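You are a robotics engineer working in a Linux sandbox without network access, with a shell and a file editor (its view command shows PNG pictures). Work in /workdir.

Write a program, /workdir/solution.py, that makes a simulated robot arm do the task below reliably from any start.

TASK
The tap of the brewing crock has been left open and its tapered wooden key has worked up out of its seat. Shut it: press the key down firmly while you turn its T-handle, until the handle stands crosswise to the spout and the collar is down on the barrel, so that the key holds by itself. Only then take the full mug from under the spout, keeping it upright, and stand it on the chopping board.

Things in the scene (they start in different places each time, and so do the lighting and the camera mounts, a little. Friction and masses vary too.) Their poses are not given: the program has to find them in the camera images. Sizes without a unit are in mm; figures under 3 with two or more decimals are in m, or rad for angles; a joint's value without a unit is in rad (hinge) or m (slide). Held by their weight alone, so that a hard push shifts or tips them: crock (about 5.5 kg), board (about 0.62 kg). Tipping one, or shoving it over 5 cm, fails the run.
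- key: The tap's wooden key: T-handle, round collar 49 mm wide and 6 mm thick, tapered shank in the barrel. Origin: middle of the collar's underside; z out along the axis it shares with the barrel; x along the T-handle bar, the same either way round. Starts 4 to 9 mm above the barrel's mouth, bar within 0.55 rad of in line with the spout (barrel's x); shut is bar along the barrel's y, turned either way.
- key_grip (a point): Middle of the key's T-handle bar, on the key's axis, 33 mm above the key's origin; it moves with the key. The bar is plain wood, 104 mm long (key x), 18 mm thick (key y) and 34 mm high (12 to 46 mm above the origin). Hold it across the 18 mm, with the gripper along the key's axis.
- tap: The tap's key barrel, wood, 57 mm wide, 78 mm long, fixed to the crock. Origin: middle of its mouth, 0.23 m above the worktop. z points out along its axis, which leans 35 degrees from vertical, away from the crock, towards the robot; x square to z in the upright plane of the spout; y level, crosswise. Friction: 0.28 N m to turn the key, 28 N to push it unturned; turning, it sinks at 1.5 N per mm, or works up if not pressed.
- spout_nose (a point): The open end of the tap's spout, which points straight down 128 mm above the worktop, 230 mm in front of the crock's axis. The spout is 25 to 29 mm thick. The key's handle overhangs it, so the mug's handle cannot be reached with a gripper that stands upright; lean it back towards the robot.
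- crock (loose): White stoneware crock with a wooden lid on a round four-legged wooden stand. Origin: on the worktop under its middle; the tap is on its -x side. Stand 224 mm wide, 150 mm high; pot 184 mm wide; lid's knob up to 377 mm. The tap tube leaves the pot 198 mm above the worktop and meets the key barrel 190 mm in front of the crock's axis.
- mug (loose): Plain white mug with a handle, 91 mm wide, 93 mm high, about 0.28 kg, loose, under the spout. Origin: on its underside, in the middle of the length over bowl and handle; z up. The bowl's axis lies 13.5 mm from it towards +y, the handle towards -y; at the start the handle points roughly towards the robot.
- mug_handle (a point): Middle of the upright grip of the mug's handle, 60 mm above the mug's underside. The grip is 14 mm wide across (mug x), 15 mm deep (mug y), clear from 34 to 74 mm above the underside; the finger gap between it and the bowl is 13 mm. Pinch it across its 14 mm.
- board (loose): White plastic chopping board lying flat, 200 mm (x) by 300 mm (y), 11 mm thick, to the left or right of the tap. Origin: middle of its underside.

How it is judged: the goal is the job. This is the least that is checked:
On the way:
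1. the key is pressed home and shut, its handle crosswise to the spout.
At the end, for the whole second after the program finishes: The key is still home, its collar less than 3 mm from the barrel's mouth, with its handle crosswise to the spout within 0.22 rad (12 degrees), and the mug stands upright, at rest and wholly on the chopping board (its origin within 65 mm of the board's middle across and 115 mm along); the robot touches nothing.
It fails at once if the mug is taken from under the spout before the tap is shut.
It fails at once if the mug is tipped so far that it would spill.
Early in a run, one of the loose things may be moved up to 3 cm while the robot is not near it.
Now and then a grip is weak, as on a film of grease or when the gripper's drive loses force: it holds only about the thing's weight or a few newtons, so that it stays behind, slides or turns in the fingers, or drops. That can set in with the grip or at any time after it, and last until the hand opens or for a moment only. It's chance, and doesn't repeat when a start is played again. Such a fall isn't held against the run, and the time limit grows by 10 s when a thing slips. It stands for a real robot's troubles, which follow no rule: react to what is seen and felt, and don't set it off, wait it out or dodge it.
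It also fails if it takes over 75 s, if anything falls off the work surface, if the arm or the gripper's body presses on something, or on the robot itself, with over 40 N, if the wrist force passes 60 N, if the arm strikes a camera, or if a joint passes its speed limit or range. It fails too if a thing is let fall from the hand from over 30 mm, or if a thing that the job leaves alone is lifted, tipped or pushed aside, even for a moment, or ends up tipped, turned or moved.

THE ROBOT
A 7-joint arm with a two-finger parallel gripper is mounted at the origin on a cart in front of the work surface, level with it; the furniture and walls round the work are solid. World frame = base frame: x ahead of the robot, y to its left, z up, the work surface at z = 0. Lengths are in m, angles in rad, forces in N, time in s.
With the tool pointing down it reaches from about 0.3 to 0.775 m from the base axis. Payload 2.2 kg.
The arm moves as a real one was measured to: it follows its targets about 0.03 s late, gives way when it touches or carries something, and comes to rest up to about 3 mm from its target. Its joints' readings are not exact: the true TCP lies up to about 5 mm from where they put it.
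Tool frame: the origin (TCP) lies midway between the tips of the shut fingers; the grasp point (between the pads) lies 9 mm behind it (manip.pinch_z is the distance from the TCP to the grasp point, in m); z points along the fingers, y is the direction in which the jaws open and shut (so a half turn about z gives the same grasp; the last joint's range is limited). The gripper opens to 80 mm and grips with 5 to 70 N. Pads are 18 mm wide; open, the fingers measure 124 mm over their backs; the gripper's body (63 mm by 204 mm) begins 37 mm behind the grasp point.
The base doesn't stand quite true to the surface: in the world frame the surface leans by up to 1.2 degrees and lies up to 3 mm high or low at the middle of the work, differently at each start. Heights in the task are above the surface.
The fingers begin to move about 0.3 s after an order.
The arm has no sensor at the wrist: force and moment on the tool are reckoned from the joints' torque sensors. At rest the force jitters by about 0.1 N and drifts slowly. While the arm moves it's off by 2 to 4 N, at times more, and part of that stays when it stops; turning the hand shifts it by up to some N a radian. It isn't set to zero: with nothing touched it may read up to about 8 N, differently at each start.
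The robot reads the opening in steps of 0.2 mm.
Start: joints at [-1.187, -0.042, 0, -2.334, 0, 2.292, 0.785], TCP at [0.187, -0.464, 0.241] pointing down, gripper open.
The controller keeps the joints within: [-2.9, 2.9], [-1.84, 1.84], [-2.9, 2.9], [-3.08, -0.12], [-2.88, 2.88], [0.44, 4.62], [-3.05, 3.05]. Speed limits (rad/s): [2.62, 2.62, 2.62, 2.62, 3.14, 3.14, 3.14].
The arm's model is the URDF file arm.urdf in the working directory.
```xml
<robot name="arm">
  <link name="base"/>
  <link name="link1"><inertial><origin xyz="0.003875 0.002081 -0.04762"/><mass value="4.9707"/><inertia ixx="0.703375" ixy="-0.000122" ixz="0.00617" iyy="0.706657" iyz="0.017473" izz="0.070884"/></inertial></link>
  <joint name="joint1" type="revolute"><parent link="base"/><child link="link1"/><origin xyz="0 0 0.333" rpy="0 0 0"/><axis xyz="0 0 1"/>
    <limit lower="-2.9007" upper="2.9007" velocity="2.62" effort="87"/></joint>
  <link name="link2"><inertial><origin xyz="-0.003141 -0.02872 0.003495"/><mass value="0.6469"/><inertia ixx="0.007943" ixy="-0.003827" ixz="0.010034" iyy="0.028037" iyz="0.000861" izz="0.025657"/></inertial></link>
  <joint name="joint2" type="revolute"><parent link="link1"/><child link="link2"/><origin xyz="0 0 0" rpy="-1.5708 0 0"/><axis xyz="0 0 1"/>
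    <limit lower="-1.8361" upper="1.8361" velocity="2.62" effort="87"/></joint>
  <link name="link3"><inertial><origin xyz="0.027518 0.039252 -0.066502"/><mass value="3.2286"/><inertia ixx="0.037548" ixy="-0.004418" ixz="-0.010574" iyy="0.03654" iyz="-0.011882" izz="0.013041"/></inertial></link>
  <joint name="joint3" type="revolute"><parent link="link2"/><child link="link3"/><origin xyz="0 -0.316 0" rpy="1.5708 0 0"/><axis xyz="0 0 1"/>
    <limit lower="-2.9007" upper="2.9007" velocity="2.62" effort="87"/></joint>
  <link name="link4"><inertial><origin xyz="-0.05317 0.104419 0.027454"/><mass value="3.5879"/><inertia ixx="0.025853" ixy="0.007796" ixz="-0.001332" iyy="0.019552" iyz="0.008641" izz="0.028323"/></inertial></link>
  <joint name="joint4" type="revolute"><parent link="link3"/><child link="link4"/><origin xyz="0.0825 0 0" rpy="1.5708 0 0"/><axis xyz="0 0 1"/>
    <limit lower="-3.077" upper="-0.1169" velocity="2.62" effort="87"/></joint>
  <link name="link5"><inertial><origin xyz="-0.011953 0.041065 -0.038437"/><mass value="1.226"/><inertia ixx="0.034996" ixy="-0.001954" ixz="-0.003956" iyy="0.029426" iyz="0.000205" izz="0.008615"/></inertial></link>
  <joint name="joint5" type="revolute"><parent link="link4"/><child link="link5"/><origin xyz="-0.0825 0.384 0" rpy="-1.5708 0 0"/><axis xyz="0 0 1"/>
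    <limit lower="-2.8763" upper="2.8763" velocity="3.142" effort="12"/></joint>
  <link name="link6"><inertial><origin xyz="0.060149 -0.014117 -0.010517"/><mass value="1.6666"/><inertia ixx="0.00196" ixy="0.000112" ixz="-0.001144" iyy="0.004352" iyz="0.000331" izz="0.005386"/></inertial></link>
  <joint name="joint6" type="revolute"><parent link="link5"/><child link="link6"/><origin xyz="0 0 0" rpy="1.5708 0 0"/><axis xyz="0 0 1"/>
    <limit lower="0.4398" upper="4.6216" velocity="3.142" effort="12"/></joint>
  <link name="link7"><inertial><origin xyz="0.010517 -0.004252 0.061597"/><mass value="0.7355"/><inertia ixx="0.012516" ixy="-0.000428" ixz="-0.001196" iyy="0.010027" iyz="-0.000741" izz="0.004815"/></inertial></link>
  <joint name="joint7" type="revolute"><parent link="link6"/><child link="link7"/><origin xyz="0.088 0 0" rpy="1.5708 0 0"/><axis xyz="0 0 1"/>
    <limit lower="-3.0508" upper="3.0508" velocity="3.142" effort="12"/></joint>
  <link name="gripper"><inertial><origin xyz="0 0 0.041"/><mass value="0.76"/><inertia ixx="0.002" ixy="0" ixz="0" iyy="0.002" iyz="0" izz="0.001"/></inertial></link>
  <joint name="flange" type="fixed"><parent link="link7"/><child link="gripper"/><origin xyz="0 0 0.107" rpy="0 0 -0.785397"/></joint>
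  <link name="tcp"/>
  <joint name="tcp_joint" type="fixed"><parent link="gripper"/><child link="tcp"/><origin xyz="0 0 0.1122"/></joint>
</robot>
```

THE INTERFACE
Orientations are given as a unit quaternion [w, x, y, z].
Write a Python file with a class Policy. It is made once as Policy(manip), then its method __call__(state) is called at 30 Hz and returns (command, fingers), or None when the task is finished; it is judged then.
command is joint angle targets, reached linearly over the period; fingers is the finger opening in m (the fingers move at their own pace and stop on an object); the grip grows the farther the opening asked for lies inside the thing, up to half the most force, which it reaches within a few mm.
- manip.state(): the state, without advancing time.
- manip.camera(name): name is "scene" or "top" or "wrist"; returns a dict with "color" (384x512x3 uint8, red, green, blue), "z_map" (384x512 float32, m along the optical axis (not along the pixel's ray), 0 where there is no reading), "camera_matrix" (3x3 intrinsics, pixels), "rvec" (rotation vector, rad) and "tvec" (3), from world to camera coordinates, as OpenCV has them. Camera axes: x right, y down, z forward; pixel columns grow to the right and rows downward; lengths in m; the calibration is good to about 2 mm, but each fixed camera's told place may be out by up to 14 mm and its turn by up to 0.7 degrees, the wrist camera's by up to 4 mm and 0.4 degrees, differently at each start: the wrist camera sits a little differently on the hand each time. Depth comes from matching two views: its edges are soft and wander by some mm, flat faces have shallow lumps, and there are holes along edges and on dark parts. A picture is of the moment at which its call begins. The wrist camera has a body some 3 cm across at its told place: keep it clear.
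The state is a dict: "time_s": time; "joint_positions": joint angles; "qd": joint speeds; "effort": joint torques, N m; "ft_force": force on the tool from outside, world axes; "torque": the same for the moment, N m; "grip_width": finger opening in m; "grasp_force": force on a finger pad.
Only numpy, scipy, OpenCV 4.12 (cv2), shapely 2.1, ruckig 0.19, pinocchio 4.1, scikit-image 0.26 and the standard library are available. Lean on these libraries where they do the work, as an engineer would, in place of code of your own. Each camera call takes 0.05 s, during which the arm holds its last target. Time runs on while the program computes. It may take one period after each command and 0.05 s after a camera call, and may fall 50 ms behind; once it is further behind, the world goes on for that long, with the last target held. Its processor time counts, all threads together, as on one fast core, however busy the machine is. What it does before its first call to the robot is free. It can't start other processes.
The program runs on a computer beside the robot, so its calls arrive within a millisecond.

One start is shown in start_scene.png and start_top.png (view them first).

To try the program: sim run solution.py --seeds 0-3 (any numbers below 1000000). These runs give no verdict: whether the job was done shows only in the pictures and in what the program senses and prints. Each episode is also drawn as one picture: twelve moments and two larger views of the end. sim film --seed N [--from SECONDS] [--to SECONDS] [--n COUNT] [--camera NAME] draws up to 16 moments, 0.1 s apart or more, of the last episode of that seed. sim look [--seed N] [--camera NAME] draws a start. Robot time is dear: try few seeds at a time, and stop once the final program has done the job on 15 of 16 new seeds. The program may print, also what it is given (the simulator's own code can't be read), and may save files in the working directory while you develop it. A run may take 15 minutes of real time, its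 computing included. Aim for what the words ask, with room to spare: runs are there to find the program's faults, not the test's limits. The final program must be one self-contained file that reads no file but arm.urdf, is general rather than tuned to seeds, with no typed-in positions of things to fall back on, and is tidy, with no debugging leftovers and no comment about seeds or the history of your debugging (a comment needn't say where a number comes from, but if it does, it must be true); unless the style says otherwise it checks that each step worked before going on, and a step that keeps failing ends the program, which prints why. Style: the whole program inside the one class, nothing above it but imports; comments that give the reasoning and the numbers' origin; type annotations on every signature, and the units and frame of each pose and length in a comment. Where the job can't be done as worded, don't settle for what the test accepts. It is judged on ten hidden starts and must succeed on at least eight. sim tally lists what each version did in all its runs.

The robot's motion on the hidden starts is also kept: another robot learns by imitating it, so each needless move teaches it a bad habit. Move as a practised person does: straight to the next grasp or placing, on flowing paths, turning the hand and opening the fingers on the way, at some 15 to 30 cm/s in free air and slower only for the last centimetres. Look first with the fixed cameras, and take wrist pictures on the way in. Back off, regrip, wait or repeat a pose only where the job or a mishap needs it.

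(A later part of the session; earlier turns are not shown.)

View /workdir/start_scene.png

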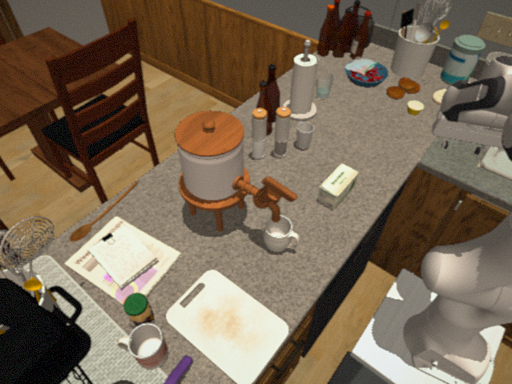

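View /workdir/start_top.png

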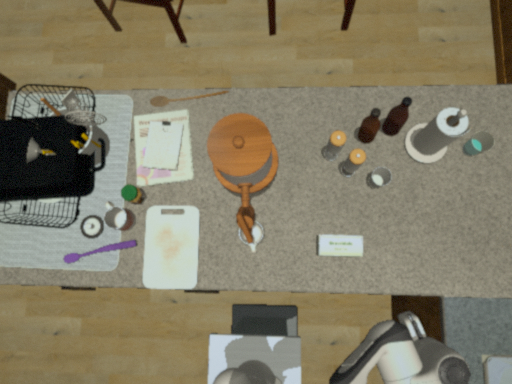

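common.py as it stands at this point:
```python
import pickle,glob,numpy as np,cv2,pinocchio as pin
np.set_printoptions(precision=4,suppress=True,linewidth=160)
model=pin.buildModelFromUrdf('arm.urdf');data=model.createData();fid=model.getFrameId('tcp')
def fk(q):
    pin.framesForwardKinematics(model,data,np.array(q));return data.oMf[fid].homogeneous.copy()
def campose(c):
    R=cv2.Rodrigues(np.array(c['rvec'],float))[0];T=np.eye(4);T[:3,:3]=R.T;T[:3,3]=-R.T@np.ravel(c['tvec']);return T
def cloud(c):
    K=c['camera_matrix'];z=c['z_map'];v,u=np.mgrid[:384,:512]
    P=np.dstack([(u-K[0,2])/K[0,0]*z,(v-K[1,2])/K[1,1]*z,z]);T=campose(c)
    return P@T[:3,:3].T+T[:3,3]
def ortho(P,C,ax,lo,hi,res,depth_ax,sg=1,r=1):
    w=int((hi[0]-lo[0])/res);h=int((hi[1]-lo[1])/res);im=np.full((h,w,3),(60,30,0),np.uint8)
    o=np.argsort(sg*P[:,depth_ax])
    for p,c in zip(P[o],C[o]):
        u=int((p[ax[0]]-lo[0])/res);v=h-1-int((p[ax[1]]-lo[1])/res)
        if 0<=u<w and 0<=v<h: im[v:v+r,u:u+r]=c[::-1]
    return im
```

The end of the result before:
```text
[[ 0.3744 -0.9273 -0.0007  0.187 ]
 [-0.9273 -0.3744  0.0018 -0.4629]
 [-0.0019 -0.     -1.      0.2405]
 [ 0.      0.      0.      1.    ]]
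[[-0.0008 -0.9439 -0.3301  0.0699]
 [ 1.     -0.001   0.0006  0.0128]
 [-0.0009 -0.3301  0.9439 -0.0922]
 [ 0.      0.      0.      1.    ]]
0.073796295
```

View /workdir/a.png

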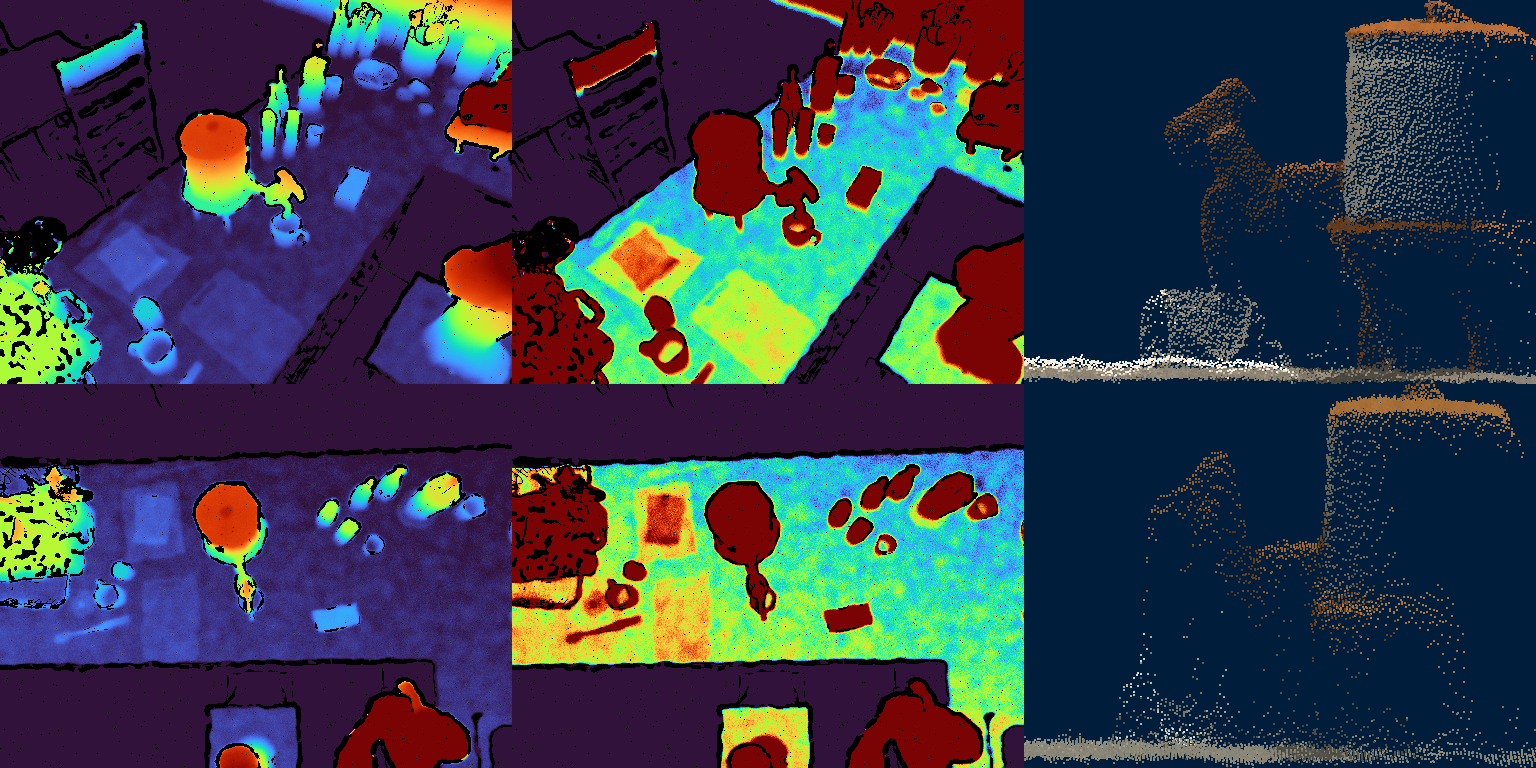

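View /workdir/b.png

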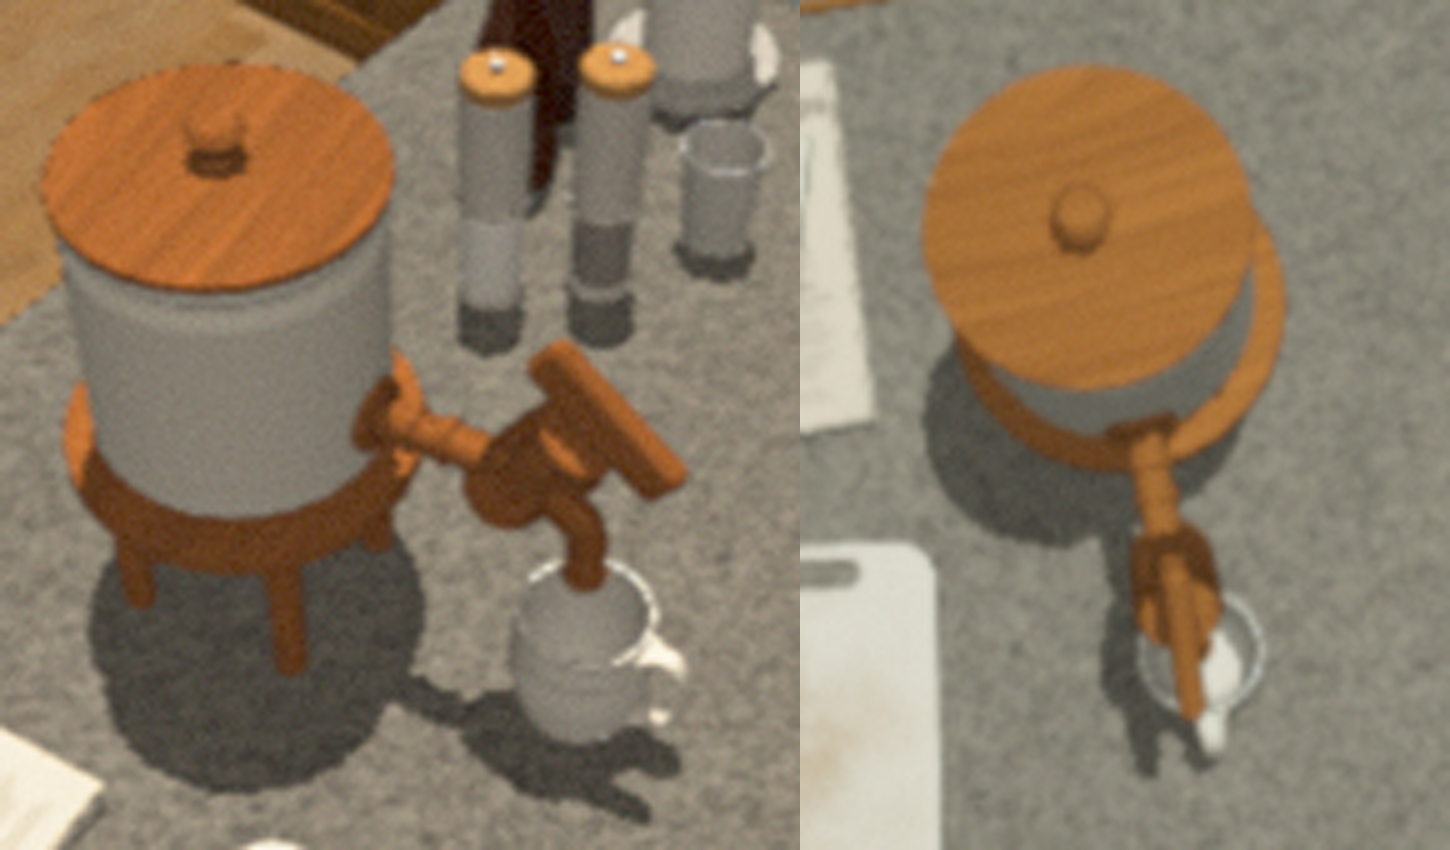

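```bash
cd /workdir; cat > v3.py <<'E'
from common import *
fs=sorted(glob.glob('data/g_*'))
rows=[]
for f in fs:
    d=pickle.load(open(f,'rb'));c=d['wrist'];T=fk(d['st']['joint_positions'])
    P=(cloud(c)-T[:3,3])@T[:3,:3];ok=(c['z_map']>0)&(c['z_map']<.14)
    Q=P[ok];C=np.clip(c['color'][ok].astype(int)*2+40,0,255)
    out=[]
    for s in(1,-1):
        q=Q[Q[:,1]*s>0];q2=q[q[:,2]>-.016]
        out+=[len(q),np.percentile(q2[:,0],80),np.percentile(q2[:,1]*s,10),np.percentile(q[:,2],99)]
    print(np.array(out)*[1,1e3,1e3,1e3,1,1e3,1e3,1e3])
    if len(rows)<3:
        z=cv2.applyColorMap(np.clip((c['z_map']-.07)/.06*255,0,255).astype(np.uint8),cv2.COLORMAP_TURBO)[-160:]
        z=np.vstack([z,cv2.convertScaleAbs(c['color'][-160:,:,::-1],alpha=1.6)])
        rows.append(np.hstack([z,ortho(Q,C,(1,2),(-.07,-.045),(.07001,.01901),.0002,0),ortho(Q,C,(0,2),(-.03,-.045),(.03001,.01901),.0002,1)]))
cv2.imwrite('a.png',np.vstack(rows))
E
python v3.py
```

View /workdir/a.png

```text
[7401.        6.3719   37.9547    4.7834 5140.        6.1802   41.8788   10.4077]
[8206.        8.1319   41.0254    4.4096 5401.        8.05     39.0398   10.5012]
[7289.        5.6663   42.2721    8.5542 5771.        5.4304   37.9672    7.3559]
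[6693.        4.378    41.0193    5.8288 5388.        4.5962   39.2052    6.701 ]
[9914.       10.2604   41.5649    6.9111 6173.       10.5344   38.1714   11.0165]
[9586.        7.8702   41.0691    7.3724 6341.        7.4656   39.6106    9.2625]
[7608.        7.9324   41.9716    1.9818 5408.        7.738    38.0731   10.0047]
[8167.        7.9379   39.5257    4.7617 5245.        7.5097   40.5802    6.2719]
```

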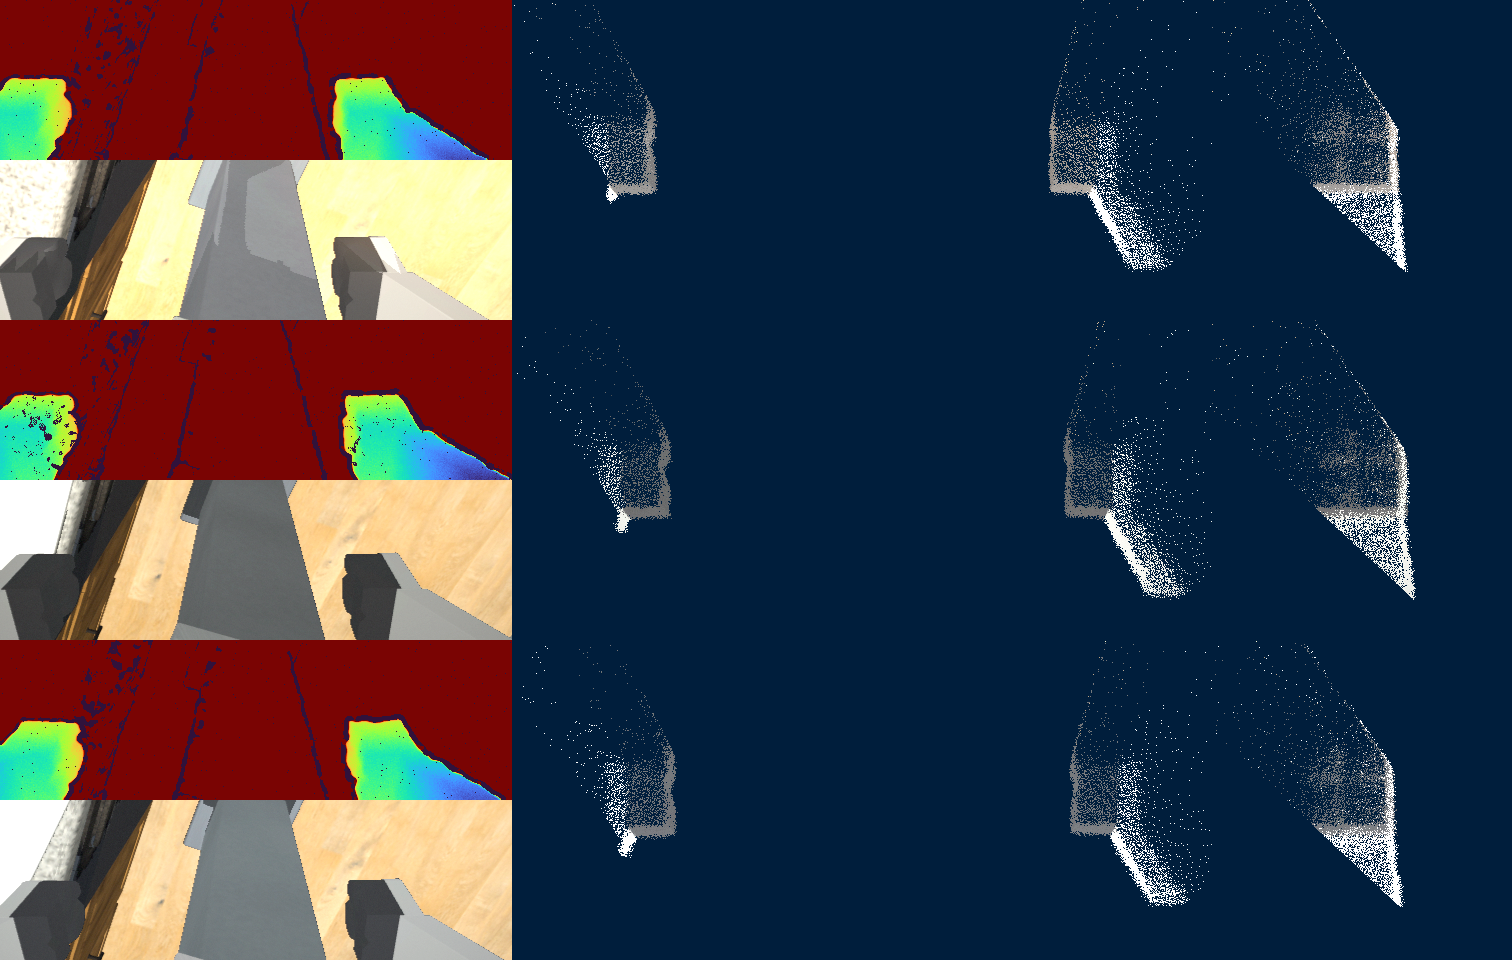

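```bash
cd /workdir; cat > v4.py <<'E'
from common import *
from scipy.spatial.transform import Rotation as Rot
fs=sorted(glob.glob('data/g_*'))
ims=[]
for f in fs:
    d=pickle.load(open(f,'rb'));c=d['wrist'];T=fk(d['st']['joint_positions'])
    P=(cloud(c)-T[:3,3])@T[:3,:3];ok=(c['z_map']>0)&(c['z_map']<.14)
    Q=P[ok];out=[]
    for s in(1,-1):
        q=Q[Q[:,1]*s>0];inner=np.percentile(q[q[:,2]<-.005][:,1]*s,3)
        p=q[(q[:,1]*s>inner+.002)&(q[:,1]*s<inner+.006)];rear=np.percentile(p[:,2],10)
        out+=[inner,rear,np.percentile(p[:,0],80)]
    print(np.array(out)*1e3)
    for n in('top','scene'):
        c=d[n];P=cloud(c);ok=(c['z_map']>0)&(P[...,0]>.3)&(P[...,0]<1)&(abs(P[...,1])<.55)
        Q=P[ok&(abs(P[...,2])<.05)][::7];A=np.c_[Q[:,:2],np.ones(len(Q))];w=np.array([0,0,np.median(Q[:,2])])
        for t in(.02,.01,.006,.004,.004,.004):
            k=abs(A@w-Q[:,2])<t;w=np.linalg.lstsq(A[k],Q[k,2],rcond=None)[0]
        h=P[...,2]-P[...,:2]@w[:2]-w[2]
        L=P[ok&(h>.335)&(h<.37)&(P[...,0]>.55)&(abs(P[...,1])<.3)];cen=L.mean(0)
        r=np.hypot(*(P[...,:2]-cen[:2]).transpose(2,0,1))
        t=P[ok&(h>.19)&(h<.31)&(r>.13)&(r<.29)&(P[...,0]<cen[0]-.1)]
        print('   ',n,w,cen,np.median(h[(r<.07)&(h>.3)]).round(4),np.median(np.arctan2(*(cen[:2]-t[:,:2]).T[::-1])).round(3),len(L))
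        if n=='top':
            hh=cv2.applyColorMap(np.clip((cv2.medianBlur(h.astype(np.float32),5)+.005)/.03*255,0,255).astype(np.uint8),cv2.COLORMAP_TURBO)
            ims.append(np.hstack([hh[70:300,90:400],c['color'][70:300,90:400,::-1]]))
cv2.imwrite('a.png',np.vstack([np.hstack(ims[i:i+2]) for i in(0,2,4,6)]))
def ik(p,yaw,lean,roll,q):
    R=Rot.from_euler('ZYZ',[yaw,np.pi-lean,np.pi+roll]).as_matrix();q=q.copy()
    for i in range(200):
        T=fk(q);e=np.r_[p-T[:3,3],pin.log3(R@T[:3,:3].T)];J=pin.computeFrameJacobian(model,data,q,fid,pin.LOCAL_WORLD_ALIGNED)
        Jp=np.linalg.pinv(J);n=np.zeros(7);n[2]=-q[2]
        q+=.3*(Jp@e+(np.eye(7)-Jp@J)@n)
    fk(q);return q,data.oMi[5].translation.copy(),data.oMi[4].translation.copy()
q0=np.array([0,-.04,0,-2.33,0,2.29,.785])
for p,y,l in[((.46,.05,.34),0,35),((.51,.05,.25),0.2,35),((.40,.05,.2),0,25),((.40,.05,.12),0,35),((.43,.05,.06),0,40),((.43,.05,.06),0.5,40),((.43,.05,.06),-0.5,40),((.43,.05,.06),0,50),((.38,.28,.07),.6,40),((.38,.28,.07),0.,40)]:
    print(p,y,l,*ik(np.array(p),y,np.radians(l),0,q0))
E
python v4.py
```

View /workdir/a.png

```text
[ 37.8774 -19.1218   6.1962  41.5353 -19.1793   6.2176]
    top [-0.0194  0.012   0.0072] [0.7414 0.0584 0.3425] 0.3507 0.192 2815
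    scene [-0.0129  0.0088 -0.0023] [0.752  0.0605 0.3373] 0.35 0.25 2284
[ 40.9569 -19.8352   7.8665  38.756  -19.9717   7.8753]
    top [ 0.0159 -0.0013 -0.0119] [ 0.7141 -0.039   0.35  ] 0.3526 0.03 2854
    scene [ 0.0241  0.0007 -0.0198] [ 0.7104 -0.0083  0.3478] 0.352 0.081 2142
[ 42.118  -19.2999   5.4964  37.6636 -19.6516   5.4183]
    top [-0.0016  0.0123  0.0156] [ 0.758  -0.031   0.3617] 0.3493 -0.227 2835
    scene [-0.0069  0.0212  0.0078] [ 0.7341 -0.0158  0.3507] 0.3493 -0.195 2168
[ 40.9588 -17.7778   4.1135  39.0196 -17.3844   4.5089]
    top [0.0057 0.0167 0.0071] [ 0.738  -0.0228  0.3599] 0.3504 -0.177 2769
    scene [ 0.0052  0.0248 -0.0178] [0.7157 0.0009 0.3359] 0.3519 -0.17 2161
[ 41.6461 -16.6326  10.1082  37.99   -16.4868  10.4   ]
    top [-0.0012  0.0166 -0.0047] [0.7615 0.0213 0.343 ] 0.3499 -0.099 2618
    scene [-0.0019  0.0124  0.0012] [0.7621 0.0413 0.3492] 0.3502 -0.053 2067
[ 40.9802 -14.6371   7.8335  39.2963 -14.68     7.5954]
    top [-0.0146  0.0017  0.0033] [0.7663 0.0025 0.3398] 0.3492 -0.185 2805
    scene [-0.0194  0.0009  0.0199] [0.7621 0.0226 0.3541] 0.3498 -0.142 2030
[ 41.785  -21.1763   7.8209  37.6972 -21.2968   7.8371]
    top [-0.0115 -0.0017  0.0189] [ 0.7477 -0.0198  0.3576] 0.3489 -0.046 2681
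    scene [-0.0089  0.0056  0.0188] [0.7533 0.0101 0.3609] 0.3503 -0.0 2109
[ 39.4064 -19.234    7.6332  40.2944 -19.0359   7.3107]
    top [ 0.0188  0.0213 -0.0136] [0.7503 0.0327 0.3511] 0.352 -0.117 2913
    scene [-0.0003  0.0268 -0.0049] [0.729  0.0507 0.345 ] 0.35 -0.105 2236
(0.46, 0.05, 0.34) 0 35 [ 0.0986 -0.516   0.     -2.7676 -0.201   2.8547  1.0592] [0.2649 0.0262 0.471 ] [-0.0837 -0.0083  0.6486]
(0.51, 0.05, 0.25) 0.2 35 [ 0.2028 -0.1345 -0.     -2.6674  0.652   3.1443  0.1357] [0.3199 0.0658 0.3894] [0.0386 0.0079 0.6572]
(0.4, 0.05, 0.2) 0 25 [ 0.0658 -0.3344  0.     -2.9631 -0.3452  3.0594  1.1892] [0.234  0.0154 0.3645] [-0.0257 -0.0017  0.6586]
(0.4, 0.05, 0.12) 0 35 [ 0.2415  0.1468  0.     -3.0003  0.2396  3.7578  0.7877] [0.2022 0.0498 0.2491] [0.1241 0.0306 0.6335]
(0.43, 0.05, 0.06) 0 40 [ 0.2007  0.529   0.     -2.8353  0.1621  4.0589  0.8409] [0.2218 0.0451 0.1714] [0.2261 0.046  0.5642]
(0.43, 0.05, 0.06) 0.5 40 [-9.4529  3.1496  0.     -2.5118  0.3463  5.0163  3.6143] [ 0.3756 -0.0106  0.2817] [ 0.085  -0.0024  0.0177]
(0.43, 0.05, 0.06) -0.5 40 [ 1.577   0.8995 -0.985  -2.4274 -3.6306  3.0831  5.7997] [0.329  0.2009 0.2111] [0.067  0.2762 0.4938]
(0.43, 0.05, 0.06) 0 50 [ 0.2075  0.6966  0.     -2.7993  0.1688  4.3625  0.8615] [0.2057 0.0433 0.1337] [0.2603 0.0548 0.5225]
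(0.38, 0.28, 0.07) 0.6 40 [ 0.6597  0.4947 -0.     -2.7533  0.0533  3.946   0.7942] [0.2085 0.1617 0.1814] [0.1759 0.1365 0.5719]
(0.38, 0.28, 0.07) 0.0 40 [ 3.9658 -2.9641  0.     -2.2981  5.7592  5.0515  4.4286] [0.2982 0.3223 0.2875] [0.093  0.1006 0.0365]
```

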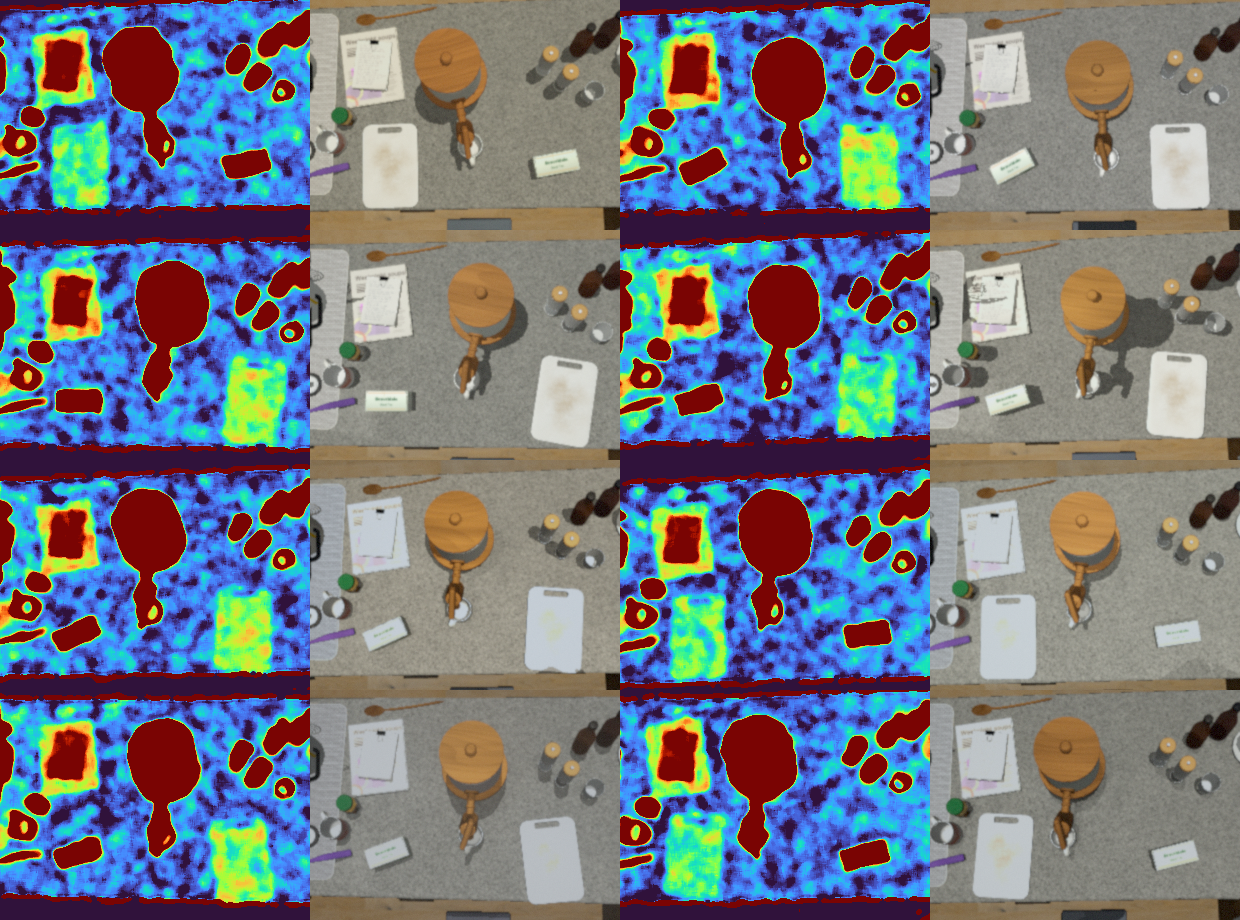

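```bash
cd /workdir; cat > v5.py <<'E'
from common import *
from scipy.spatial.transform import Rotation as Rot
from scipy.optimize import least_squares
lo=model.lowerPositionLimit+.06;hi=model.upperPositionLimit-.06
def pose(p,yaw,lean,roll=0):
    T=np.eye(4);T[:3,3]=p;T[:3,:3]=Rot.from_euler('ZYZ',[yaw,np.pi-np.radians(lean),np.pi+roll]).as_matrix();return T
def chain(Ts,W,q0):
    def r(x):
        Q=x.reshape(-1,7);o=[]
        for q,T,w in zip(Q,Ts,W):
            F=fk(q);o+=[(T[:3,3]-F[:3,3])*w[0],pin.log3(T[:3,:3]@F[:3,:3].T)*w[1]]
        D=np.diff(np.vstack([q0,Q]),axis=0)*[1,1,1,1,.7,.7,.3];D[0]*=.4
        return np.concatenate(o+[D.ravel(),Q[:,2]*.1])
    x0=np.tile([0,-.2,0,-2.6,0,3,.785],len(Ts))
    s=least_squares(r,x0,bounds=(np.tile(lo,len(Ts)),np.tile(hi,len(Ts))),max_nfev=200)
    for q,T in zip(s.x.reshape(-1,7),Ts):
        F=fk(q);J=pin.computeFrameJacobian(model,data,q,fid,pin.LOCAL_WORLD_ALIGNED);J[3:]*=.3
        print('  ',q.round(2),(1e3*np.linalg.norm(F[:3,3]-T[:3,3])).round(1),np.degrees(np.linalg.norm(pin.log3(T[:3,:3]@F[:3,:3].T))).round(1),np.linalg.svd(J)[1][-1].round(3),data.oMi[5].translation.round(2))
q0=np.array([-1.187,-.042,0,-2.334,0,2.292,.785])
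for cx,cy,yaw,my in[(.75,0,0,0),(.75,0,.15,.5),(.75,-.03,.25,-.2),(.72,.05,-.25,-.7),(.78,.05,-.25,.3),(.70,0,.2,.6)]:
    print(cx,cy,yaw,my)
    d=np.array([np.cos(yaw),np.sin(yaw),0]);c=np.array([cx,cy,0]);a=-d*.574+[0,0,.819];g=c-d*.212+[0,0,.23]+a*.03
    m=np.array([np.cos(my),np.sin(my),0]);h=c-d*.23-m*.06+[0,0,.055];b=-m*.64+[0,0,.77]
    chain([pose(g+.07*a,yaw,35),pose(g,yaw,35),pose(g+.045*a,yaw,35),pose(h-m*.03+[0,0,.15],my,30),pose(h+.04*b,my,40),pose(h,my,40),pose([.39,.27,.07],.6,40)],[(300,15),(1000,100),(300,15),(100,3),(300,15),(1000,100),(1000,100)],q0)
E
python v5.py
```

```text
0.75 0 0 0
   [-0.11 -0.4   0.15 -2.75  0.19  2.97  0.65] 0.0 0.1 0.073 [0.28 0.01 0.44]
   [-0.09 -0.13  0.12 -2.68  0.14  3.16  0.68] 0.0 0.0 0.025 [0.32 0.01 0.38]
   [-0.06 -0.3   0.08 -2.74  0.11  3.05  0.71] 0.0 0.1 0.055 [0.3  0.01 0.42]
   [-0.04 -0.23  0.06 -2.96  0.07  3.3   0.75] 0.4 3.0 0.034 [0.24 0.01 0.34]
   [-0.04  0.41  0.05 -2.88  0.02  3.98  0.76] 0.0 0.3 0.096 [0.23 0.   0.2 ]
   [-0.04  0.55  0.04 -2.76  0.02  4.01  0.76] 0.0 0.0 0.105 [0.25 0.   0.17]
   [ 0.31  0.52  0.32 -2.74  0.16  3.95  0.57] 0.0 0.0 0.101 [0.21 0.17 0.18]
0.75 0 0.15 0.5
   [-0.53 -0.41  0.5  -2.66  0.92  2.78 -0.17] 0.0 0.0 0.079 [0.31 0.01 0.46]
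   [-0.53 -0.13  0.57 -2.57  1.03  3.   -0.3 ] 0.0 0.0 0.043 [0.35 0.02 0.41]
   [-0.58 -0.32  0.58 -2.63  1.    2.85 -0.24] 0.0 0.2 0.067 [0.32 0.01 0.44]
   [-0.65 -0.22  0.5  -2.7   1.28  2.72 -1.  ] 0.3 3.2 0.075 [ 0.31 -0.04  0.4 ]
   [-0.68  0.22  0.47 -2.56  1.95  2.76 -1.84] 0.0 0.2 0.069 [ 0.36 -0.08  0.3 ]
   [-0.7   0.38  0.51 -2.45  2.09  2.82 -2.01] 0.0 0.0 0.065 [ 0.39 -0.07  0.28]
   [-0.26  0.81  0.94 -2.69  0.51  4.08 -0.04] 0.0 0.0 0.103 [0.2  0.22 0.2 ]
0.75 -0.03 0.25 -0.2
   [-0.37 -0.33  0.17 -2.6   0.83  2.73 -0.35] 0.0 0.0 0.083 [ 0.32 -0.06  0.47]
   [-0.27 -0.09  0.16 -2.51  1.02  2.88 -0.51] 0.0 0.0 0.056 [ 0.37 -0.04  0.42]
   [-0.25 -0.24  0.09 -2.58  0.85  2.81 -0.37] 0.0 0.2 0.069 [ 0.33 -0.05  0.45]
   [-0.19 -0.19  0.18 -2.88  0.55  3.26  0.41] 0.4 1.9 0.022 [ 0.26 -0.    0.35]
   [-0.26  0.42  0.14 -2.84  0.13  3.95  0.71] 0.0 0.3 0.095 [ 0.24 -0.02  0.2 ]
   [-0.25  0.56  0.13 -2.72  0.12  3.98  0.71] 0.0 0.0 0.104 [ 0.27 -0.03  0.17]
   [ 0.17  0.55  0.47 -2.74  0.23  3.96  0.45] 0.0 0.0 0.103 [0.2  0.18 0.18]
0.72 0.05 -0.25 -0.7
   [ 0.6  -0.42 -0.33 -2.65 -0.95  2.62  2.06] 0.0 0.0 0.096 [0.3  0.07 0.48]
   [ 0.74 -0.19 -0.56 -2.57 -1.15  2.78  2.22] 0.0 0.0 0.071 [0.35 0.06 0.43]
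   [ 0.95 -0.4  -0.69 -2.61 -1.16  2.57  2.19] 0.0 0.0 0.099 [0.32 0.06 0.46]
   [ 1.3  -0.19 -0.83 -2.58 -1.01  2.41  2.74] 0.4 1.0 0.108 [0.31 0.15 0.41]
   [ 1.66  0.53 -1.15 -2.58 -0.92  2.91  2.99] 0.1 0.8 0.083 [0.31 0.17 0.29]
   [ 1.61  0.77 -1.1  -2.57 -0.62  3.11  2.81] 0.0 0.0 0.102 [0.32 0.16 0.25]
   [ 1.53  0.86 -0.99 -2.68 -0.53  4.1   1.69] 0.0 0.0 0.103 [0.28 0.11 0.2 ]
0.78 0.05 -0.25 0.3
   [-0.03 -0.23  0.25 -2.52 -0.65  2.78  1.82] 0.0 0.1 0.073 [0.34 0.08 0.47]
   [-0.03 -0.    0.18 -2.41 -0.96  2.86  2.06] 0.0 0.0 0.057 [0.4  0.06 0.42]
   [ 0.02 -0.15  0.17 -2.49 -0.77  2.81  1.91] 0.0 0.1 0.066 [0.36 0.07 0.45]
   [-0.   -0.09  0.04 -2.78 -0.56  3.29  1.12] 0.4 4.9 0.01 [0.29 0.01 0.35]
   [ 0.05  0.44  0.03 -2.74 -0.21  3.87  0.76] 0.0 0.2 0.089 [0.28 0.02 0.2 ]
   [ 0.06  0.57  0.04 -2.63 -0.17  3.89  0.73] 0.0 0.0 0.098 [0.3  0.03 0.17]
   [ 0.37  0.51  0.26 -2.74  0.13  3.95  0.61] 0.0 0.0 0.1 [0.21 0.17 0.18]
0.7 0 0.2 0.6
   [-0.56 -0.58  0.47 -2.77  1.02  2.65 -0.32] 0.0 0.0 0.094 [ 0.27 -0.01  0.47]
   [-0.56 -0.29  0.56 -2.68  1.22  2.88 -0.51] 0.0 0.0 0.058 [0.32 0.01 0.42]
   [-0.6  -0.49  0.55 -2.74  1.12  2.72 -0.4 ] 0.0 0.1 0.082 [ 0.28 -0.    0.45]
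   [-0.73 -0.33  0.46 -2.79  1.21  2.57 -1.11] 0.3 2.8 0.093 [ 0.27 -0.07  0.4 ]
   [-0.78  0.14  0.45 -2.67  1.76  2.64 -1.83] 0.0 0.1 0.08 [ 0.31 -0.1   0.3 ]
   [-0.79  0.3   0.51 -2.57  1.9   2.72 -1.98] 0.0 0.0 0.073 [ 0.34 -0.1   0.28]
   [-0.25  0.79  0.93 -2.69  0.5   4.07 -0.01] 0.0 0.0 0.104 [0.2  0.22 0.2 ]
```

```bash
cd /workdir; cat > solution.py <<'E'
from __future__ import annotations

from collections.abc import Callable, Generator
from typing import Any

import cv2
import numpy as np
import pinocchio as pin
from scipy import ndimage
from scipy.interpolate import BSpline
from scipy.linalg import solveh_banded
from scipy.optimize import least_squares
from scipy.spatial.transform import Rotation


class Policy:
    TICK = 1 / 30
    KNOT = 0.1
    TAP_LEAN = np.radians(35)
    KEY_POSTURE = np.array([0, -0.15, 0, -2.6, 0, 3.0, 0.785])
    MUG_POSTURE = np.array([0, 0.55, 0, -2.75, 0, 4.1, 0.785])

    def __init__(self, manip: Any) -> None:
        cv2.setNumThreads(1)
        self.manip = manip
        self.model = pin.buildModelFromUrdf("arm.urdf")
        self.data = self.model.createData()
        self.tcp = self.model.getFrameId("tcp")
        self.low = self.model.lowerPositionLimit + 0.07
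        self.high = self.model.upperPositionLimit - 0.07
        self.state = {}
        self.command = np.zeros(7)
        self.fingers = 0.08
        self.eye_shift = np.zeros(3)
        self.script = self._job()

    def __call__(self, state):
        self.state = state
        try:
            next(self.script)
        except StopIteration:
            return None
        except RuntimeError as why:
            print(f"Stopped: {why}")
            return None
        return self.command.copy(), self.fingers

    @staticmethod
    def _frame(xyz, yaw=0.0, lean=0.0, roll=0.0):
        pose = np.eye(4)
        pose[:3, :3] = Rotation.from_euler("ZYZ", [yaw, -lean, roll]).as_matrix()
        pose[:3, 3] = xyz
        return pose

    @staticmethod
    def _shift(pose, x=0.0, y=0.0, z=0.0):
        moved = pose.copy()
        moved[:3, 3] += pose[:3, :3] @ [x, y, z]
        return moved

    def _fk(self, joints):
        return pin.updateFramePlacement(self.model, self.data, self.tcp).homogeneous if pin.forwardKinematics(self.model, self.data, joints) is None else None

    def _pose_error(self, joints, xyz, turn):
        jac = pin.computeFrameJacobian(self.model, self.data, joints, self.tcp, pin.LOCAL_WORLD_ALIGNED)
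        now = pin.updateFramePlacement(self.model, self.data, self.tcp)
        return np.concatenate([xyz - now.translation, pin.log3(turn @ now.rotation.T)]), jac

    def _ik(self, pose, posture):
        weight = np.array([200, 200, 200, 30, 30, 30.])
        pull = np.array([1, 0.3, 1, 0.3, 1, 1, 0.3])
        joints = posture.copy()
        for _ in range(60):
            error, jac = self._pose_error(joints, pose[:3, 3], pose[:3, :3])
            jac = jac * weight[:, None]
            step = np.linalg.solve(jac.T @ jac + np.diag(pull**2 + 1), jac.T @ (error * weight) + pull**2 * (posture - joints))
            joints = np.clip(joints + step * min(1, 0.15 / np.abs(step).max()), self.low, self.high)
        return joints

    @staticmethod
    def _curve(route):
        rows = []
        for pose, care in route:
            quat = Rotation.from_matrix(pose[:3, :3]).as_quat()
            if rows and quat @ rows[-1][3:7] < 0:
                quat = -quat
            rows.append(np.r_[pose[:3, 3], quat, care])
        degree = min(2, len(rows) - 1)
        knots = np.r_[[0] * degree, np.linspace(0, 1, len(rows) - degree + 1), [1] * degree]
        return BSpline(knots, np.array(rows), degree)

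    def _pace(self, curve, speed, gentle_end):
        u = np.linspace(0, 1, 400)
        rows = curve(u)
        step = np.hypot(np.linalg.norm(np.diff(rows[:, :3], axis=0), axis=1), 0.25 * np.linalg.norm(np.diff(rows[:, 3:7], axis=0), axis=1)) + 1e-7
        done = np.cumsum(step) - step / 2
        left = step.sum() - done
        pace = np.minimum(speed, np.sqrt(2 * np.minimum(0.6 * done, 0.45 * left)))
        if gentle_end:
            pace = np.minimum(pace, 0.025 + 2.3 * left)
        times = np.r_[0, np.cumsum(step / pace)]
        return np.interp(np.linspace(0, times[-1], max(4, int(times[-1] / self.KNOT) + 2)), times, u)

    def _smooth(self, path, wanted, first, rounds):
        n = len(path)
        rest = np.eye(n)[np.r_[0, :n, n - 1]]
        speed, accel = np.diff(rest, axis=0), np.diff(rest, 2, axis=0)
        stiff = speed.T @ speed + 25 * accel.T @ accel
        care = wanted[:, 7:8]
        weight = np.repeat(np.hstack([10 * 30**care, 0.5 * 60**care]), 3, axis=1)
        weight[-1] *= 2
        turns = Rotation.from_quat(wanted[:, 3:7]).as_matrix()
        path = path.copy()
        m = n - first
        row, col = np.tril_indices(7)
        for _ in range(rounds):
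            errors, jacs = zip(*[self._pose_error(path[k], wanted[k, :3], turns[k]) for k in range(first, n)])
            jacs = np.array(jacs) * weight[first:, :, None]
            over = (path - np.clip(path, self.low, self.high))[first:]
            slope = np.einsum("kij,ki->kj", jacs, np.array(errors) * weight[first:]) - (stiff @ path)[first:] - 1e4 * over
            blocks = jacs.transpose(0, 2, 1) @ jacs
            band = np.zeros((15, m, 7))
            band[row - col, :, col] = blocks[:, row, col].T
            band[0] += np.diag(stiff)[first:, None] + 0.3 + 1e4 * (over != 0)
            for lag in (1, 2):
                band[7 * lag, :m - lag] = np.diag(stiff, lag)[first:, None]
            step = solveh_banded(band.reshape(15, -1), slope.ravel(), lower=True).reshape(m, 7)
            path[first:] += step * min(1, 0.15 / np.abs(step).max())
            if np.abs(step).max() < 1e-3:
                break
        return np.clip(path, self.low - 0.02, self.high + 0.02)

    def _plan(self, route, posture, speed, gentle_end=True):
        curve = self._curve(route)
        u = self._pace(curve, speed, gentle_end)
        wanted = curve(u)
        way = np.r_[0, np.cumsum(np.linalg.norm(np.diff(wanted[:, :3], axis=0), axis=1) + 1e-6)]
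        guess = self.command + np.outer(way / way[-1], self._ik(route[-1][0], posture) - self.command)
        return u, wanted, self._smooth(guess, wanted, 1, 25)

    def _along(self, path, clock):
        k = int(clock)
        t = clock - k
        basis = np.array([(1 - t)**3, 3 * t**3 - 6 * t**2 + 4, -3 * t**3 + 3 * t**2 + 3 * t + 1, t**3]) / 6
        return basis @ path[np.clip(np.arange(k - 2, k + 2), 0, len(path) - 1)]
E
cat > probe.py <<'E'
import pickle,time,numpy as np
exec(open('solution.py').read().replace('from __future__ import annotations',''))
B=Policy
class Policy(B):
    def _job(s):
        s.command=s.state['joint_positions'].copy();log=[];pics=[]
        c=s.manip.camera('top');first=dict(top=c,scene=s.manip.camera('scene'),wrist=s.manip.camera('wrist'),st=s.state)
        K=c['camera_matrix'];z=c['z_map'];v,u=np.mgrid[:384,:512];R=cv2.Rodrigues(np.array(c['rvec']))[0]
        P=(np.dstack([(u-K[0,2])/K[0,0]*z,(v-K[1,2])/K[1,1]*z,z])-np.ravel(c['tvec']))@R
        ok=(z>0)&(P[...,0]>.3)&(P[...,0]<1)&(abs(P[...,1])<.3);h=P[...,2]-np.median(P[ok][:,2])
        cen=P[ok&(h>.33)&(h<.38)&(P[...,0]>.55)].mean(0);r=np.linalg.norm(P[...,:2]-cen[:2],axis=2)
        t=P[ok&(h>.19)&(h<.31)&(r>.13)&(r<.29)&(P[...,0]<cen[0]-.1)];yaw=np.median(np.arctan2(*(cen[:2]-t[:,:2]).T[::-1]))
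        F=np.diag([1,-1,-1,1.]);C=s._frame([cen[0],cen[1],0],yaw)
        G=C@s._frame([-.2124,0,.23],0,s.TAP_LEAN)@F;G=s._shift(G,z=-.03)
        print(cen,yaw)
        def go(route,post,shots):
            t0=time.process_time();u,w,path=s._plan(route,post,.3);print('plan',time.process_time()-t0,len(u),np.abs(np.diff(path,axis=0)).max(0)*10,path[-1])
            clock=0
            while clock<len(path)+1+4:
                if shots and clock>len(path)-shots[0]:
                    shots.pop(0);st=s.manip.state();pics.append((s.manip.camera('wrist'),st))
                clock+=1/3;s.command=s._along(path,clock);log.append((s.state,s.command));yield
        s.fingers=.044
        yield from go([(s._fk(s.command),0),(s._shift(G,x=-.03,y=.2,z=-.13),0),(s._shift(G,z=-.15),.2),(s._shift(G,z=-.09),.8),(s._shift(G,z=-.06),1)],s.KEY_POSTURE,[15,11,7,-3])
        H=C@s._frame([-.335,0,.125],0,np.radians(40))@F
        yield from go([(s._fk(s.command),1),(C@s._frame([-.36,0,.29],0,np.radians(25))@F,0),(C@s._frame([-.36,0,.18],0,np.radians(30))@F,0),(H,1)],s.MUG_POSTURE,[11,7,-3])
        pickle.dump(dict(first=first,log=log,pics=pics,C=C),open('data/p_%d.pkl'%time.time_ns(),'wb'))
E
sim run probe.py --seeds 0-3 --film; ls pics
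```

```text
seed 0: ran (8.07 s)
  peaks (forces smoothed over 0.04 s; joint_speed as a share of its limit): {'wrist_N': 3.36, 'joint_speed': 0.46}
  printed:
    [ 0.75886935 -0.03084594  0.36194936] -0.22704917853965534
    plan 0.00795890199999999 33 [0.61882455 0.62023503 0.38995081 0.50179004 0.30356321 0.30656292
     0.54594556] [-0.30246956 -0.3265327   0.3570575  -2.676484   -0.30102431  2.94852698
      1.36216262]
    plan 0.0036337959999999114 19 [0.27936547 1.04284696 0.13098518 0.62822119 1.18272037 1.20430515
     0.86593063] [-0.11558688  0.2970618   0.51399658 -2.84219234  0.75731711  3.90067619
      0.5799914 ]
seed 1: ran (8.07 s)
  peaks (forces smoothed over 0.04 s; joint_speed as a share of its limit): {'wrist_N': 3.2, 'joint_speed': 0.49}
  printed:
    [0.7420376  0.05914207 0.34295291] 0.19481142280703223
    plan 0.008002373000000007 33 [0.68091545 0.47305618 0.22760593 0.31797438 0.19470197 0.40505197
     0.50774432] [ 0.14727325 -0.37077502 -0.10850384 -2.74403231  0.31566078  2.97102246
      0.32953778]
    plan 0.0045248869999999775 19 [0.12404541 0.98298205 0.38396565 0.55985648 0.94505112 1.37782943
     0.61057712] [ 0.27715555  0.25370228 -0.5036012  -2.95331985 -0.51194619  3.92493211
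      0.92362164]
seed 2: ran (8.07 s)
  peaks (forces smoothed over 0.04 s; joint_speed as a share of its limit): {'wrist_N': 3.22, 'joint_speed': 0.5}
  printed:
    [ 0.73781603 -0.02274517  0.36031663] -0.1706815072463016
    plan 0.008001673000000042 33 [0.613304   0.63221998 0.39926384 0.50380562 0.20820535 0.36163642
     0.49811896] [-0.24713399 -0.40387069  0.31169738 -2.76307598 -0.12262176  2.97092384
      1.14856777]
    plan 0.00545055800000005 19 [0.13614021 1.03047984 0.30828331 0.5305521  0.89333138 1.41895972
     0.53845849] [-0.25769972  0.27082217  0.59488273 -2.9471004   0.61306282  3.94550882
      0.62176108]
seed 3: ran (7.87 s)
  peaks (forces smoothed over 0.04 s; joint_speed as a share of its limit): {'wrist_N': 3.13, 'joint_speed': 0.78}
  printed:
    [ 0.71404339 -0.04039553  0.35021934] 0.02782596011219616
    plan 0.008356574000000005 31 [0.66601911 0.502865   0.26418681 0.38016981 0.13879438 0.44429528
     0.49887132] [-0.00929511 -0.47729113 -0.08795806 -2.84173707  0.19279022  2.96944677
      0.47775559]
    plan 0.00594154899999999 19 [1.11236241 1.85792864 1.53644232 0.41676885 1.63449802 1.98201377
     0.79413553] [ 0.93804043  0.72509982 -1.25680547 -2.96915371 -0.73903286  4.26488705
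      1.49114849]
seed 0 drawn, picture: /workdir/pics/film_12_0.png
seed 1 drawn, picture: /workdir/pics/film_12_1.png
seed 2 drawn, picture: /workdir/pics/film_12_2.png
seed 3 drawn, picture: /workdir/pics/film_12_3.png
4 run
film_12_0.png
film_12_1.png
film_12_2.png
film_12_3.png
```

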